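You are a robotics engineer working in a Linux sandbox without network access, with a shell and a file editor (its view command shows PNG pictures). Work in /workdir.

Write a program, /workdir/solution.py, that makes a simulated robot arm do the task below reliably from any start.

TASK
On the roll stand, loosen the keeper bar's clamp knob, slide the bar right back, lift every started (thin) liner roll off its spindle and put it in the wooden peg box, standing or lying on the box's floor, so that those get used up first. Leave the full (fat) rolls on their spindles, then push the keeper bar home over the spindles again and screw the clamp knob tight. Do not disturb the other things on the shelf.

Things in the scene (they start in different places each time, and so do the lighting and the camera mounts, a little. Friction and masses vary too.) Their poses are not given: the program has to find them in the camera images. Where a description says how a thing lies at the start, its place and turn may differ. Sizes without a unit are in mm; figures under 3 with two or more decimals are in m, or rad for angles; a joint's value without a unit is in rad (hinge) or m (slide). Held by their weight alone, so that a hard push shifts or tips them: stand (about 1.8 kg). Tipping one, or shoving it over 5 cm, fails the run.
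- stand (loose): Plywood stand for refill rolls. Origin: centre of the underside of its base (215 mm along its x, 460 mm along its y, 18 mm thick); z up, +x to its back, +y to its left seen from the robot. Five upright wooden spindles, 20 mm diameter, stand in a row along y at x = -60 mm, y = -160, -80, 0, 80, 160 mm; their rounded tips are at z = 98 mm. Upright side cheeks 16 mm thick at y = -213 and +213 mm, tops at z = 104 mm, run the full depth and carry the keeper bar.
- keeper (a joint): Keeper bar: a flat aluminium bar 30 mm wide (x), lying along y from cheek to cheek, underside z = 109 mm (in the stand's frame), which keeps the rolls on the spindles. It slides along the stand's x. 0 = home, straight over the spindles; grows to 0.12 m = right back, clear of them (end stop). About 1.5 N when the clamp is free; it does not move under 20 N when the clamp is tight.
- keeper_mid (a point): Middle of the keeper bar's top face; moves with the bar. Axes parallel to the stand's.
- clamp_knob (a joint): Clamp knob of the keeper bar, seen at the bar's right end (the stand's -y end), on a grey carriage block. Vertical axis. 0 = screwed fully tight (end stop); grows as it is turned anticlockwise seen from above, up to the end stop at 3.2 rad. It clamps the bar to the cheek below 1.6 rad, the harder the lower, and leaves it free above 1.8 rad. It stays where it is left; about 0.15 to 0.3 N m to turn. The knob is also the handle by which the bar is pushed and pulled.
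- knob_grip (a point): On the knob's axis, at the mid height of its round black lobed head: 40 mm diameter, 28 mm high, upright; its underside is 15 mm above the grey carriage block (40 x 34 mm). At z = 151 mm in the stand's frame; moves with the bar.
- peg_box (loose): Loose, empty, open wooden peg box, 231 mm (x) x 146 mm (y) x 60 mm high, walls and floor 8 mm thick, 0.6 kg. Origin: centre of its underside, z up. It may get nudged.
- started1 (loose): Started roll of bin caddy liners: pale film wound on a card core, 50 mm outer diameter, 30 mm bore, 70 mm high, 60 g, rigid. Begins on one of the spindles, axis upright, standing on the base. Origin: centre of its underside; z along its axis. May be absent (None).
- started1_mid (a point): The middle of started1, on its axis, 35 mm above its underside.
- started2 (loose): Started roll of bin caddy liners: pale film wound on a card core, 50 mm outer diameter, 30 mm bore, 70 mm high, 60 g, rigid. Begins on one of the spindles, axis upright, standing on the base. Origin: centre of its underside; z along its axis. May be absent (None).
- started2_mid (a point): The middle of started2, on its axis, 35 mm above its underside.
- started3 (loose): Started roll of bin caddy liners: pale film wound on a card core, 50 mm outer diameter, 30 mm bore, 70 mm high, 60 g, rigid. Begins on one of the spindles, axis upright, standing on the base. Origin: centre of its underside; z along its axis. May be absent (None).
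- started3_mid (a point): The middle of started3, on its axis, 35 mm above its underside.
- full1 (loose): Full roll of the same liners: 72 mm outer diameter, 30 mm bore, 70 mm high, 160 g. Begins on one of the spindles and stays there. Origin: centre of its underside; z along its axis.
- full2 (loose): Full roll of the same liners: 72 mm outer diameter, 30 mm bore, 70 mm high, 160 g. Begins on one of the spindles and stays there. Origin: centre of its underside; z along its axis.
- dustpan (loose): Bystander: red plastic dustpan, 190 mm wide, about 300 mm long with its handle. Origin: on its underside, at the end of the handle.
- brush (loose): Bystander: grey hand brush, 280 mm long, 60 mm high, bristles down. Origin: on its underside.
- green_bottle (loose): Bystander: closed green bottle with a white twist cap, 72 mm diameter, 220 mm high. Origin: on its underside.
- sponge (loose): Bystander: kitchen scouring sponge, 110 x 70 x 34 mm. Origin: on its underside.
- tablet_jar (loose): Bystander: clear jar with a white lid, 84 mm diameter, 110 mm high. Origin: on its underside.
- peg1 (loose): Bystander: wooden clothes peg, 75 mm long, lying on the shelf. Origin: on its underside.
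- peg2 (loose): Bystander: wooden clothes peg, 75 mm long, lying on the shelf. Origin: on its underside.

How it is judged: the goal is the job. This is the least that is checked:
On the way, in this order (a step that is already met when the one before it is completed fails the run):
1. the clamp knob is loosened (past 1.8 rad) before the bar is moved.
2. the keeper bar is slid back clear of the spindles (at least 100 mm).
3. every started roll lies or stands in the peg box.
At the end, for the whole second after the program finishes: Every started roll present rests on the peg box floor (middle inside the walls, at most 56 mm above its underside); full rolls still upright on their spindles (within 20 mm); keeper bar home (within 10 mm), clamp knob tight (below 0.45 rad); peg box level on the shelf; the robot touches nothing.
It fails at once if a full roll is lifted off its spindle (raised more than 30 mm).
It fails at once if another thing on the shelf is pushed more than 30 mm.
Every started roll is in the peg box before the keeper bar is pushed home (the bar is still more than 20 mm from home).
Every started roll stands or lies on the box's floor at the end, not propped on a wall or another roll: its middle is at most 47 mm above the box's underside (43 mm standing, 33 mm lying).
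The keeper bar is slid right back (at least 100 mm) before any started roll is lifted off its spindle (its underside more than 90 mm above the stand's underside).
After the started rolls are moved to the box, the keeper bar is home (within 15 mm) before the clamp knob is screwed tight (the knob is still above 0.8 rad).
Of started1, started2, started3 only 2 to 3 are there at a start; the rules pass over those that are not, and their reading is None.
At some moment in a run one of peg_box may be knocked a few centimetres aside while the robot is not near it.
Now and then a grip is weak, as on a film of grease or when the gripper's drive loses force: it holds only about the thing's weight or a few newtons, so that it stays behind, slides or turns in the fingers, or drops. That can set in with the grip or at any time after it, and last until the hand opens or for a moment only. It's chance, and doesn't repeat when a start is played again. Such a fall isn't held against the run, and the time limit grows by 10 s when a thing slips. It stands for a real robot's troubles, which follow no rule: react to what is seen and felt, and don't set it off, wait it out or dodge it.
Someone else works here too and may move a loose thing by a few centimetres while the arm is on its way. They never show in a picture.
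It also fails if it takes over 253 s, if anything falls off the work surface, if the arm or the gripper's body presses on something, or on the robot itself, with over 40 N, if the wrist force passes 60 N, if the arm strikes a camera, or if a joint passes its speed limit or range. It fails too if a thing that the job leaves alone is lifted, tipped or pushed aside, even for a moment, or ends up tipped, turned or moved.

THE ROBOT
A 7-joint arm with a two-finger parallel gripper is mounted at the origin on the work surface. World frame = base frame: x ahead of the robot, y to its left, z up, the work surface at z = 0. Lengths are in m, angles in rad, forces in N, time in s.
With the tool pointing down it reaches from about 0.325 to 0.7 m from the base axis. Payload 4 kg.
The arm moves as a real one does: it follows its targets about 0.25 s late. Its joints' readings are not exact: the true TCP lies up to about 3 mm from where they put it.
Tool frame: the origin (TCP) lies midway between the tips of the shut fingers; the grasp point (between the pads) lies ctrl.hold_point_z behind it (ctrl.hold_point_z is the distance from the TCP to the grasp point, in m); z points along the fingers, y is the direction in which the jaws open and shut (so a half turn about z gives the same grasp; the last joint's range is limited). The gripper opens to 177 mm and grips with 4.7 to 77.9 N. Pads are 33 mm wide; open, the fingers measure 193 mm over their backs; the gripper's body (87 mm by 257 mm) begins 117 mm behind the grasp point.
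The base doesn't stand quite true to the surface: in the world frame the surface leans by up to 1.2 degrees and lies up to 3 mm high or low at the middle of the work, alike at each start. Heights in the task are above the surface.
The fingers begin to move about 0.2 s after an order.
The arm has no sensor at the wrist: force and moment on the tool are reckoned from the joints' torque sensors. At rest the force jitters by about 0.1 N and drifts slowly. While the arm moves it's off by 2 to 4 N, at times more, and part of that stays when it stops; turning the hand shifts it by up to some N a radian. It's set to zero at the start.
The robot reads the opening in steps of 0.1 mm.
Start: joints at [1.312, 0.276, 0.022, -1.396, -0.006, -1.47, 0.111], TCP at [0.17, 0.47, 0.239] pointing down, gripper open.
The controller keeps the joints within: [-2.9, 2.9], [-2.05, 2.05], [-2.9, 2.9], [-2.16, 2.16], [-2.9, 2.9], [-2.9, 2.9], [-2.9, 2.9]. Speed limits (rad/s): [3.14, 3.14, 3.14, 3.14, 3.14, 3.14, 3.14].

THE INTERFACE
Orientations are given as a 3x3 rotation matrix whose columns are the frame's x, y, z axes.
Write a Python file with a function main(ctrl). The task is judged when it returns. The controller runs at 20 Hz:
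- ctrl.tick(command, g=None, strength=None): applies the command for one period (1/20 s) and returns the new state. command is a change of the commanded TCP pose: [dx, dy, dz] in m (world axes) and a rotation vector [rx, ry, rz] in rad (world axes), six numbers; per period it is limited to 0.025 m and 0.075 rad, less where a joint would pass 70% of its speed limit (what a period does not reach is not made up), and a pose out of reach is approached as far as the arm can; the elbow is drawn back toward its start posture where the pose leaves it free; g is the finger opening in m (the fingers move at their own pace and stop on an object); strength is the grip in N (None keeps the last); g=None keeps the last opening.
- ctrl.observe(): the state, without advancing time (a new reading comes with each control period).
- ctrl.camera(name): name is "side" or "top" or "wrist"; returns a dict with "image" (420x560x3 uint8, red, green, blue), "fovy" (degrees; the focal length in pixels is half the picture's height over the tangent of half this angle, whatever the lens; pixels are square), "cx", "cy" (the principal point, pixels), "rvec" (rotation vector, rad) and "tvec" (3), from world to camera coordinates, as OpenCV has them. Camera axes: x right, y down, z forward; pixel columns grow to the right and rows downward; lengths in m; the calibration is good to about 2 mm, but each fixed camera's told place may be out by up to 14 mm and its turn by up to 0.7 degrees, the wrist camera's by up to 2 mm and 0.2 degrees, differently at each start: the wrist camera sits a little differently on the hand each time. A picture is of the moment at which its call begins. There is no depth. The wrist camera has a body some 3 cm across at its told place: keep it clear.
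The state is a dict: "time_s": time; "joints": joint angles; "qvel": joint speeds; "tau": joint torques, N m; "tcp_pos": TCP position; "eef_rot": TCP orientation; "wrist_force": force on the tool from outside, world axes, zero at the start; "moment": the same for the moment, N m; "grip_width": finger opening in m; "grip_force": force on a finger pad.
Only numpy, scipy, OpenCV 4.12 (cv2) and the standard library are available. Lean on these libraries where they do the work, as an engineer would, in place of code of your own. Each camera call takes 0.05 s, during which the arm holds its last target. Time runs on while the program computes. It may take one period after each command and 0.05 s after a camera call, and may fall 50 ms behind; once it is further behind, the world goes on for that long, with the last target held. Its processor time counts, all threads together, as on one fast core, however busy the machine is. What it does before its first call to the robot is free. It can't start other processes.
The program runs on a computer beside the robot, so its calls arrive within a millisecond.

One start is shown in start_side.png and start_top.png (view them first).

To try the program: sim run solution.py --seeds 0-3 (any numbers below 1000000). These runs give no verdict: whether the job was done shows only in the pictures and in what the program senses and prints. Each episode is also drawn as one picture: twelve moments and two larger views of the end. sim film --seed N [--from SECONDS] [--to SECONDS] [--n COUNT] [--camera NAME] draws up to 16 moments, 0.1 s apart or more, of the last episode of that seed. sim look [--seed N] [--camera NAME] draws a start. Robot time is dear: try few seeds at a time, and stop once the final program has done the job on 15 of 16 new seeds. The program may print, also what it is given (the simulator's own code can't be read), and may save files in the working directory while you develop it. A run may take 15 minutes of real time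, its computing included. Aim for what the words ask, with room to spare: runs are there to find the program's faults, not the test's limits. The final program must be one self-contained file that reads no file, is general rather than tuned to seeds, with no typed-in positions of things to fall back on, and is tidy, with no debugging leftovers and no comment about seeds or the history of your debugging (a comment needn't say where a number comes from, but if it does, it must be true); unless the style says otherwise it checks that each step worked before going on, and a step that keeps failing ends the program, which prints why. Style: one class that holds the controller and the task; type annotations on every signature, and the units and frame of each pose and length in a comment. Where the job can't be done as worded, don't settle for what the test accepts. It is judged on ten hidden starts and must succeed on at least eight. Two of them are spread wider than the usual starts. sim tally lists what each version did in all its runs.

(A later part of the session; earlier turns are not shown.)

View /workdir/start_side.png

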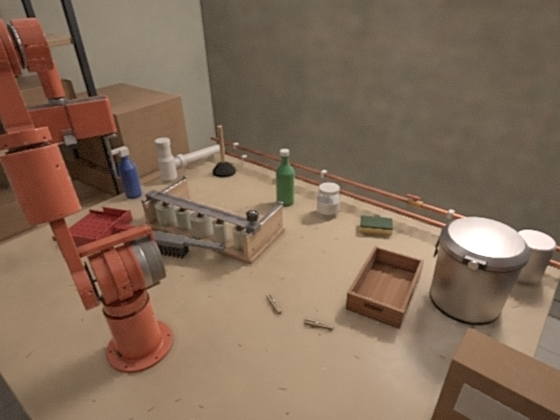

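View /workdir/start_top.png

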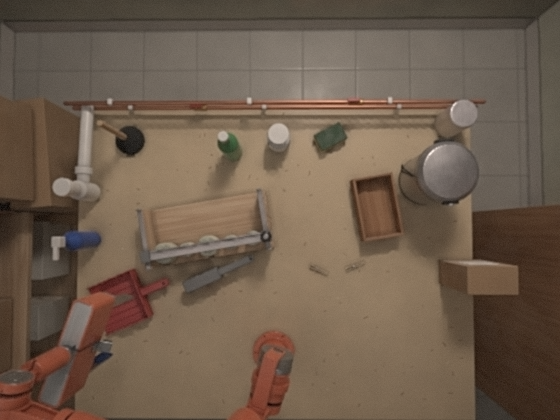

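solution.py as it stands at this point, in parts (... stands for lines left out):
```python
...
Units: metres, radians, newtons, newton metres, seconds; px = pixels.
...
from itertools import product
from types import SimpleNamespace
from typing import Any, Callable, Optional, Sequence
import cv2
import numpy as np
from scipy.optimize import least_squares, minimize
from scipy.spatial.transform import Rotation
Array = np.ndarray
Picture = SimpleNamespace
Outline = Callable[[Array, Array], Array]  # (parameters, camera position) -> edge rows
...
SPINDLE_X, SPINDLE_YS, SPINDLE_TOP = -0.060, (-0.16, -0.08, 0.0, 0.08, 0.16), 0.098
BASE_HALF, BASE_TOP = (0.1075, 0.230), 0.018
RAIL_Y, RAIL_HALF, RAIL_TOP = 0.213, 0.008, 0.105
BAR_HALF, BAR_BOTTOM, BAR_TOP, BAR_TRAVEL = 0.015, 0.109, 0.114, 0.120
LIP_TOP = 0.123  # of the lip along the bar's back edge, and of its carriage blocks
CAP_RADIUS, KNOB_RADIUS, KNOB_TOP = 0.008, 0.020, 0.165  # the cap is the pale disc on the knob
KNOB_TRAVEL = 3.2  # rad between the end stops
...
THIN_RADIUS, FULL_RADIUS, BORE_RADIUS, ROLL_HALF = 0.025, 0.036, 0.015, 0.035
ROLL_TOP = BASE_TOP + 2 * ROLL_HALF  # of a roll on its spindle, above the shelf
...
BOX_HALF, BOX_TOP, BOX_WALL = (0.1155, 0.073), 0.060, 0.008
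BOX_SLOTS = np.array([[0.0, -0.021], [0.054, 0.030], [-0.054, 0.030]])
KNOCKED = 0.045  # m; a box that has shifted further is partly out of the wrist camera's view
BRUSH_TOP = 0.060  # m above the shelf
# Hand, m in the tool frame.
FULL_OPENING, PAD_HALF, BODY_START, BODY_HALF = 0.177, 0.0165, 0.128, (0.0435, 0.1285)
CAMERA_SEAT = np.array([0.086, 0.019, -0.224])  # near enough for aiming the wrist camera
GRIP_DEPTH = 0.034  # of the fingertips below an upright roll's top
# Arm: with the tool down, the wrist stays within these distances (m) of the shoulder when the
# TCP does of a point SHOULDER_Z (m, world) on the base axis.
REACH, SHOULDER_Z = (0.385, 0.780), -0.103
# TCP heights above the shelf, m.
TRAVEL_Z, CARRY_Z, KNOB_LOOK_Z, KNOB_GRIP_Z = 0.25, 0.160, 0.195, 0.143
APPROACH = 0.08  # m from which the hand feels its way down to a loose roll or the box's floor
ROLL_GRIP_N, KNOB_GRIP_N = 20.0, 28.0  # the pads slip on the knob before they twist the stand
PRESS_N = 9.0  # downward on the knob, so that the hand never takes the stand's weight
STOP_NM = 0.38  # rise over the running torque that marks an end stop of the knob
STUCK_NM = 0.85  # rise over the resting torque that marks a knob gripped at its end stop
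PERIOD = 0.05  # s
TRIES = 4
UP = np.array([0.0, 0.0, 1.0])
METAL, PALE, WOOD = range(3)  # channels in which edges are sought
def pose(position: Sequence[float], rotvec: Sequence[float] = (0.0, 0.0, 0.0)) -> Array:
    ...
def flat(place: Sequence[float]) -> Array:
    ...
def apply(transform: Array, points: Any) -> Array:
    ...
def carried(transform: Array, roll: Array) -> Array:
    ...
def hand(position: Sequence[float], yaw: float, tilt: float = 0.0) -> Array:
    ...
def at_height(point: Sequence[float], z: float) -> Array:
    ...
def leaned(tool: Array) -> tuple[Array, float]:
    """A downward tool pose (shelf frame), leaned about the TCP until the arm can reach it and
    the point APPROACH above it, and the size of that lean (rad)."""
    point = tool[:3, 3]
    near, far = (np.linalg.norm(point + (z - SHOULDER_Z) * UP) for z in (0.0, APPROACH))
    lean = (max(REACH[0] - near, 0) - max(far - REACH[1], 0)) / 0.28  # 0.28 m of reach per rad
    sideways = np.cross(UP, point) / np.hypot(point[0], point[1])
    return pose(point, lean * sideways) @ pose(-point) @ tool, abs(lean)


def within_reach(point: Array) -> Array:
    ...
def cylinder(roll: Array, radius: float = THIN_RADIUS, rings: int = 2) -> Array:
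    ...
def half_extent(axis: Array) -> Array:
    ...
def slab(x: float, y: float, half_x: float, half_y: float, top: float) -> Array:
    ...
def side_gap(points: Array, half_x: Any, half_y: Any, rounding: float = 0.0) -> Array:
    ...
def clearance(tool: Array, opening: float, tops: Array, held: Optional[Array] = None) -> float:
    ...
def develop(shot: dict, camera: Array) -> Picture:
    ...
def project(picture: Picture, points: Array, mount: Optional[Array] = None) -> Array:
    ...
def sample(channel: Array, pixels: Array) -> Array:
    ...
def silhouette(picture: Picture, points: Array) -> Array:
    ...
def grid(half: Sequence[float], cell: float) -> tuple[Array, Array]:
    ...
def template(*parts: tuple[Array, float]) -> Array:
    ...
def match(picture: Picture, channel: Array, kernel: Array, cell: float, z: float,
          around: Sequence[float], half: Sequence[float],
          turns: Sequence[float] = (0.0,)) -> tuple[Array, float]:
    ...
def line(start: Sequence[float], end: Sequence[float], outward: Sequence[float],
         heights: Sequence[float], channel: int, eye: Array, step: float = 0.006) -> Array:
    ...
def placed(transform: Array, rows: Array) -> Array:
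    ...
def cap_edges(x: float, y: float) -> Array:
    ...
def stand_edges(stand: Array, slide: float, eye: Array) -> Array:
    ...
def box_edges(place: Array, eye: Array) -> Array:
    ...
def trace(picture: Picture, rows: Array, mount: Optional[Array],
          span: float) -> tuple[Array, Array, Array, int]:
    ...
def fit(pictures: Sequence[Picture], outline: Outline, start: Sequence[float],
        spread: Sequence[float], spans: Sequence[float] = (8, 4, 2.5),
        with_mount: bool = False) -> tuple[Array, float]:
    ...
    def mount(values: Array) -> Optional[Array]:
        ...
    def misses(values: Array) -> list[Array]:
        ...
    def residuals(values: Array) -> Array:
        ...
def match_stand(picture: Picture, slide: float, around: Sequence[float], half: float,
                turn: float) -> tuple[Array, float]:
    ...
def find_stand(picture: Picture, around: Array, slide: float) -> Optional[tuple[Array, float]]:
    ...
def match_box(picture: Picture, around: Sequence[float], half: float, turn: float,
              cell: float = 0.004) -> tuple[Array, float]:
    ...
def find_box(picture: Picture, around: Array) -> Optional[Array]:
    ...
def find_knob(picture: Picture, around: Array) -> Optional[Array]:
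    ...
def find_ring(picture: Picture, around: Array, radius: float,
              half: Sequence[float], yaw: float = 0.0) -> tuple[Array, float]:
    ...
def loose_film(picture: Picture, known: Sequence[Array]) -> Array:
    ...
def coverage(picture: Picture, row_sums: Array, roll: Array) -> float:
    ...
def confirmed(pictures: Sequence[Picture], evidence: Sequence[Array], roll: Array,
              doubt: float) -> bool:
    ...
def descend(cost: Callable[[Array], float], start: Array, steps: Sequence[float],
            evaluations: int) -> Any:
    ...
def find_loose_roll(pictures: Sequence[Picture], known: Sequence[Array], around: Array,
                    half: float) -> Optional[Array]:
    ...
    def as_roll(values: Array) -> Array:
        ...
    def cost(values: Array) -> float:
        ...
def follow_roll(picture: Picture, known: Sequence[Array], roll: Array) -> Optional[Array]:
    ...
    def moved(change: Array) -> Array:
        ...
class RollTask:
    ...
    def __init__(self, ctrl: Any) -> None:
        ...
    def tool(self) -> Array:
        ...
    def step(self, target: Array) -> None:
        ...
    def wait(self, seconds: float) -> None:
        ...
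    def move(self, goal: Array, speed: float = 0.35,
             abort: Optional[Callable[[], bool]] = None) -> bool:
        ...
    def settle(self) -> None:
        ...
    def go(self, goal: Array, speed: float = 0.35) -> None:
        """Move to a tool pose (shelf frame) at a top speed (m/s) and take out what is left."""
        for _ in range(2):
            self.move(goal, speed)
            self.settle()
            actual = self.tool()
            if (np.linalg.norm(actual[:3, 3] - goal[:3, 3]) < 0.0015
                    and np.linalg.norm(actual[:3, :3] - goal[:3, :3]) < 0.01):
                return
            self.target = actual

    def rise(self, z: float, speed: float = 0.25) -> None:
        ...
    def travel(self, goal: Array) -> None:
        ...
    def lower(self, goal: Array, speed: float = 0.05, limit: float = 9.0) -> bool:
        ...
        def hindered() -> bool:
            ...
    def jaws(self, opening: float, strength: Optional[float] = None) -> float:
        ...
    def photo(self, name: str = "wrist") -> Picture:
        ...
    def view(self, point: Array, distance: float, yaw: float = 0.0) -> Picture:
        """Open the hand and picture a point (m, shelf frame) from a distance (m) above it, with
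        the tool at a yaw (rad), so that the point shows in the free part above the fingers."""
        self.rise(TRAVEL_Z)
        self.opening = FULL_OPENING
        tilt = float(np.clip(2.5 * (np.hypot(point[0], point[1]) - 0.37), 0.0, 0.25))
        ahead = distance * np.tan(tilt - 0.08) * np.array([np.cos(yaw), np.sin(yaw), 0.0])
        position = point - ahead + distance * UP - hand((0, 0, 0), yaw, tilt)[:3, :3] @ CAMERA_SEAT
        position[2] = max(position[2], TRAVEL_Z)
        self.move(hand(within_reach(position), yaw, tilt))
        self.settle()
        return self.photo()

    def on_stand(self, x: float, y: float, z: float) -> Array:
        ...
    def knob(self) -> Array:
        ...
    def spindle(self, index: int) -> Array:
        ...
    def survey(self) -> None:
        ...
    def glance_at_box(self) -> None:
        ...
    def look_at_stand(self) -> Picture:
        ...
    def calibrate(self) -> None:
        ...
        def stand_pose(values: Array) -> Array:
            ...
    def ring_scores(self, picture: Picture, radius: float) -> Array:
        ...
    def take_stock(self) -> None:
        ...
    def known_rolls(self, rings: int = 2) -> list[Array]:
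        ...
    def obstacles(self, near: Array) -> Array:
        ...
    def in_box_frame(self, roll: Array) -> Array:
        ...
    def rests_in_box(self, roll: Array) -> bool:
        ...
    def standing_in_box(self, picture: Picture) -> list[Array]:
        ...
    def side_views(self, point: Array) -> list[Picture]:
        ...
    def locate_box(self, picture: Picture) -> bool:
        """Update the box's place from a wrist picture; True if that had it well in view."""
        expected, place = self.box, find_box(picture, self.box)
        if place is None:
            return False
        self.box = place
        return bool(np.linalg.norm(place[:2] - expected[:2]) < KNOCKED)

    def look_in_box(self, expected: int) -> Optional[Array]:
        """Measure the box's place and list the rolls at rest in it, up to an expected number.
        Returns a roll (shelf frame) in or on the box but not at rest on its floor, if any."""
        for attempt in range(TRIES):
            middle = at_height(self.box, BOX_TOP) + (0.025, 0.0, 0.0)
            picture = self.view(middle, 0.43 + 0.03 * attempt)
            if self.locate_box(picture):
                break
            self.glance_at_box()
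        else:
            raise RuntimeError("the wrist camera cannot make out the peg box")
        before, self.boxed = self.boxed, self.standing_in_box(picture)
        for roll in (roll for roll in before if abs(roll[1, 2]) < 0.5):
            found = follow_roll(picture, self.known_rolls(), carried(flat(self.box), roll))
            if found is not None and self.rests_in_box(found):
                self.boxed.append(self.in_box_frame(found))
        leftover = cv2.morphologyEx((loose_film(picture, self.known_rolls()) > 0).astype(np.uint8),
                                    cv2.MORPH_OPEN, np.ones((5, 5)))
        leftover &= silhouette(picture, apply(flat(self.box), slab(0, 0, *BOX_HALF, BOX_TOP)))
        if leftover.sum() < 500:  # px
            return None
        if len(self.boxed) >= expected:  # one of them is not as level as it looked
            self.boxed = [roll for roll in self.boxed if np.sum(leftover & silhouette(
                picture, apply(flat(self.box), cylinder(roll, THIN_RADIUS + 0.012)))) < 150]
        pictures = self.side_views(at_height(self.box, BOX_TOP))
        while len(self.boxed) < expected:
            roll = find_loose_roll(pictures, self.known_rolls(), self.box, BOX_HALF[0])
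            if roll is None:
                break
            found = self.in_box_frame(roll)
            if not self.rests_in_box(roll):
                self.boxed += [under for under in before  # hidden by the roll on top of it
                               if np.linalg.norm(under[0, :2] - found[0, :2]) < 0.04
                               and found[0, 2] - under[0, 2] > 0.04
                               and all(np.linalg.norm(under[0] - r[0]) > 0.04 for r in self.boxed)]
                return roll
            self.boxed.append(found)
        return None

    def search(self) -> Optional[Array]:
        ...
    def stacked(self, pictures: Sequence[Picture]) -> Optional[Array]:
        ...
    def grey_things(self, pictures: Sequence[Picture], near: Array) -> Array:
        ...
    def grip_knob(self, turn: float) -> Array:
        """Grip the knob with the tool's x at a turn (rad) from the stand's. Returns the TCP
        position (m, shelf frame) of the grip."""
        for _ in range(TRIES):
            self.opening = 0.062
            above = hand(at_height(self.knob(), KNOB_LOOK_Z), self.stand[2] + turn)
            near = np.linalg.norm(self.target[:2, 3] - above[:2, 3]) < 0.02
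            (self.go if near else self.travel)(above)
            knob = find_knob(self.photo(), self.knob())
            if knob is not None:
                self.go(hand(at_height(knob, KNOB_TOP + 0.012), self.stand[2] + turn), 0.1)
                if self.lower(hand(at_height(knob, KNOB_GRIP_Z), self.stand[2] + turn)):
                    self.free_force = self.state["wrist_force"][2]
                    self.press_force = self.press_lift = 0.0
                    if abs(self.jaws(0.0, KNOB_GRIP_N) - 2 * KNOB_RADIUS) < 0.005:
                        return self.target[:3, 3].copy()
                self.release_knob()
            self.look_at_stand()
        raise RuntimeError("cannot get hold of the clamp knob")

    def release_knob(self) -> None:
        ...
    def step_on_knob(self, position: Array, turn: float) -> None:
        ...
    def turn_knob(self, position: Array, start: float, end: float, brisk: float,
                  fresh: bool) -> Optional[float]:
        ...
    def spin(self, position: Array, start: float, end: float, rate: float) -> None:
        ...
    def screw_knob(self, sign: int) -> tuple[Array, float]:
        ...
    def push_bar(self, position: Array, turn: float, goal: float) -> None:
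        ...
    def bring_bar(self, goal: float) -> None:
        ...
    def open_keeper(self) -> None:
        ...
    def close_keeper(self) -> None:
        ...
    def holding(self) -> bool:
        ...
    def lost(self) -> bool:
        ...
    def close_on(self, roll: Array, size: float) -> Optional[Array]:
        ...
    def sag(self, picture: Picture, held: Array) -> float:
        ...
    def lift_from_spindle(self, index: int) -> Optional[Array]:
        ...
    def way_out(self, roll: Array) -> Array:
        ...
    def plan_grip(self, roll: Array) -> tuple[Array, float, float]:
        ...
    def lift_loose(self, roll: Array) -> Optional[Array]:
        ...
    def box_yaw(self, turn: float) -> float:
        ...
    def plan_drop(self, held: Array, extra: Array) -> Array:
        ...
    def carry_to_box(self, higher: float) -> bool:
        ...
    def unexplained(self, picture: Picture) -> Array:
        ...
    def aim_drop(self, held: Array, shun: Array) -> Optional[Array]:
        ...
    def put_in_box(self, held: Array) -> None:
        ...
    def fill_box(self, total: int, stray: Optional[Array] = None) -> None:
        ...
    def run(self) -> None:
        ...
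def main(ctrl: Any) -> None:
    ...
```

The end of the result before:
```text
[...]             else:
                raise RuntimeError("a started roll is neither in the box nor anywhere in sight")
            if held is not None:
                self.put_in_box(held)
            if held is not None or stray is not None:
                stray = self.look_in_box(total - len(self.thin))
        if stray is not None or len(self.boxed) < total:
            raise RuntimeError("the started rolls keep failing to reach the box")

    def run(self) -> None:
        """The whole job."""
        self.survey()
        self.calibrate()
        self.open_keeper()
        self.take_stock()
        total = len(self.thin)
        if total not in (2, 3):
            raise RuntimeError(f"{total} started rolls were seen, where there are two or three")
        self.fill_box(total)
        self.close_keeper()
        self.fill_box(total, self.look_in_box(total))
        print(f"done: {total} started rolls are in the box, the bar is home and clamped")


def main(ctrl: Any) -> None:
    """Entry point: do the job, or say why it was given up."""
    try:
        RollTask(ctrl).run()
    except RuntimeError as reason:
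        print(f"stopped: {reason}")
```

```bash
cd /workdir; python3 - <<'E'
s=open('solution.py').read()
def rep(a,b):
    global s
    assert s.count(a)==1,a
    s=s.replace(a,b)
rep('''            near = np.linalg.norm(self.target[:2, 3] - above[:2, 3]) < 0.02
            (self.go if near else self.travel)(above)
''','''            if np.linalg.norm(self.target[:2, 3] - above[:2, 3]) < 0.02:
                self.go(above)
            else:
                self.travel(above)
''')
rep('''        for roll in (roll for roll in before if abs(roll[1, 2]) < 0.5):
''','''        lying = [roll for roll in before if abs(roll[1, 2]) < 0.5]
        for roll in lying:
''')
rep('''        self.settle()
        picture = self.photo()
        if abs(held''','''        self.settle()
        self.target = self.tool()  # motion that the controller's limits cut short is not made up
        picture = self.photo()
        if abs(held''')
rep("/ 0.28  # 0.28 m of reach per rad","/ REACH_PER_LEAN")
rep("# TCP heights above","REACH_PER_LEAN = 0.28  # m of reach counted on for each rad that the tool leans\n# TCP heights above")
rep("    def look_in_box(","    def look_in_box(")
open('solution.py','w').write(s)
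E
sim run solution.py --seeds 100-103; sim run solution.py --seeds 104-107; sim tally | tail -2
```

```text
seed 100: ran (54.26 s, 0.71 s of it while the program computed)
  peaks (forces smoothed over 0.04 s; joint_speed as a share of its limit): {'wrist_N': 35.7, 'joint_speed': 0.63}; upsets: ['peg_box knocked at 17.4 s']
  printed:
    stopped: cannot set the roll down in the peg box
seed 101: ran (124.8 s, 0.95 s of it while the program computed)
  peaks (forces smoothed over 0.04 s; joint_speed as a share of its limit): {'wrist_N': 19.03, 'joint_speed': 0.69}; upsets: ['peg_box knocked at 29.1 s']
  printed:
    done: 2 started rolls are in the box, the bar is home and clamped
seed 102: ran (126.62 s, 1.07 s of it while the program computed)
  peaks (forces smoothed over 0.04 s; joint_speed as a share of its limit): {'wrist_N': 18.2, 'joint_speed': 0.7}; upsets: ['peg_box was moved 26 mm at 47.3 s', 'peg_box knocked at 55.5 s']
  printed:
    done: 2 started rolls are in the box, the bar is home and clamped
seed 103: ran (152.42 s, 1.07 s of it while the program computed)
  peaks (forces smoothed over 0.04 s; joint_speed as a share of its limit): {'wrist_N': 18.19, 'joint_speed': 0.65}; upsets: ['peg_box knocked at 31.7 s', 'peg_box was moved 18 mm at 47.1 s']
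  printed:
    done: 3 started rolls are in the box, the bar is home and clamped
seed 100 drawn, picture: /workdir/pics/film_33_100.png
seed 101 drawn, picture: /workdir/pics/film_33_101.png
seed 102 drawn, picture: /workdir/pics/film_33_102.png
seed 103 drawn, picture: /workdir/pics/film_33_103.png
4 run
seed 104: ran (120.97 s, 0.82 s of it while the program computed)
  peaks (forces smoothed over 0.04 s; joint_speed as a share of its limit): {'wrist_N': 18.71, 'joint_speed': 0.66}; upsets: ['peg_box knocked at 26.8 s']
  printed:
    done: 2 started rolls are in the box, the bar is home and clamped
seed 105: ran (136.24 s, 0.94 s of it while the program computed)
  peaks (forces smoothed over 0.04 s; joint_speed as a share of its limit): {'wrist_N': 18.74, 'joint_speed': 0.62}; upsets: ['peg_box knocked at 42.6 s', 'peg_box was moved 29 mm at 60.5 s']
  printed:
    the knob's end stop was not felt; gripping again
    done: 2 started rolls are in the box, the bar is home and clamped
seed 106: ran (124.67 s, 0.92 s of it while the program computed)
  peaks (forces smoothed over 0.04 s; joint_speed as a share of its limit): {'wrist_N': 19.11, 'joint_speed': 0.66}; upsets: ['peg_box knocked at 47.2 s']
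  printed:
    done: 2 started rolls are in the box, the bar is home and clamped
seed 107: ran (129.72 s, 0.92 s of it while the program computed)
  peaks (forces smoothed over 0.04 s; joint_speed as a share of its limit): {'wrist_N': 18.8, 'joint_speed': 0.68}; upsets: ['peg_box knocked at 17.0 s']
  printed:
    done: 2 started rolls are in the box, the bar is home and clamped
seed 104 drawn, picture: /workdir/pics/film_37_104.png
seed 105 drawn, picture: /workdir/pics/film_37_105.png
seed 106 drawn, picture: /workdir/pics/film_37_106.png
seed 107 drawn, picture: /workdir/pics/film_37_107.png
4 run
version 17, dev.py: 1 runs, on seeds 36; peak wrist force 18 N, highest fall 21 mm, largest shift of a thing to be left alone 28 mm
version 18, solution.py as it stands: 8 runs, on seeds 100-107; peak wrist force 36 N, highest fall 0 mm, largest shift of a thing to be left alone 2 mm
```

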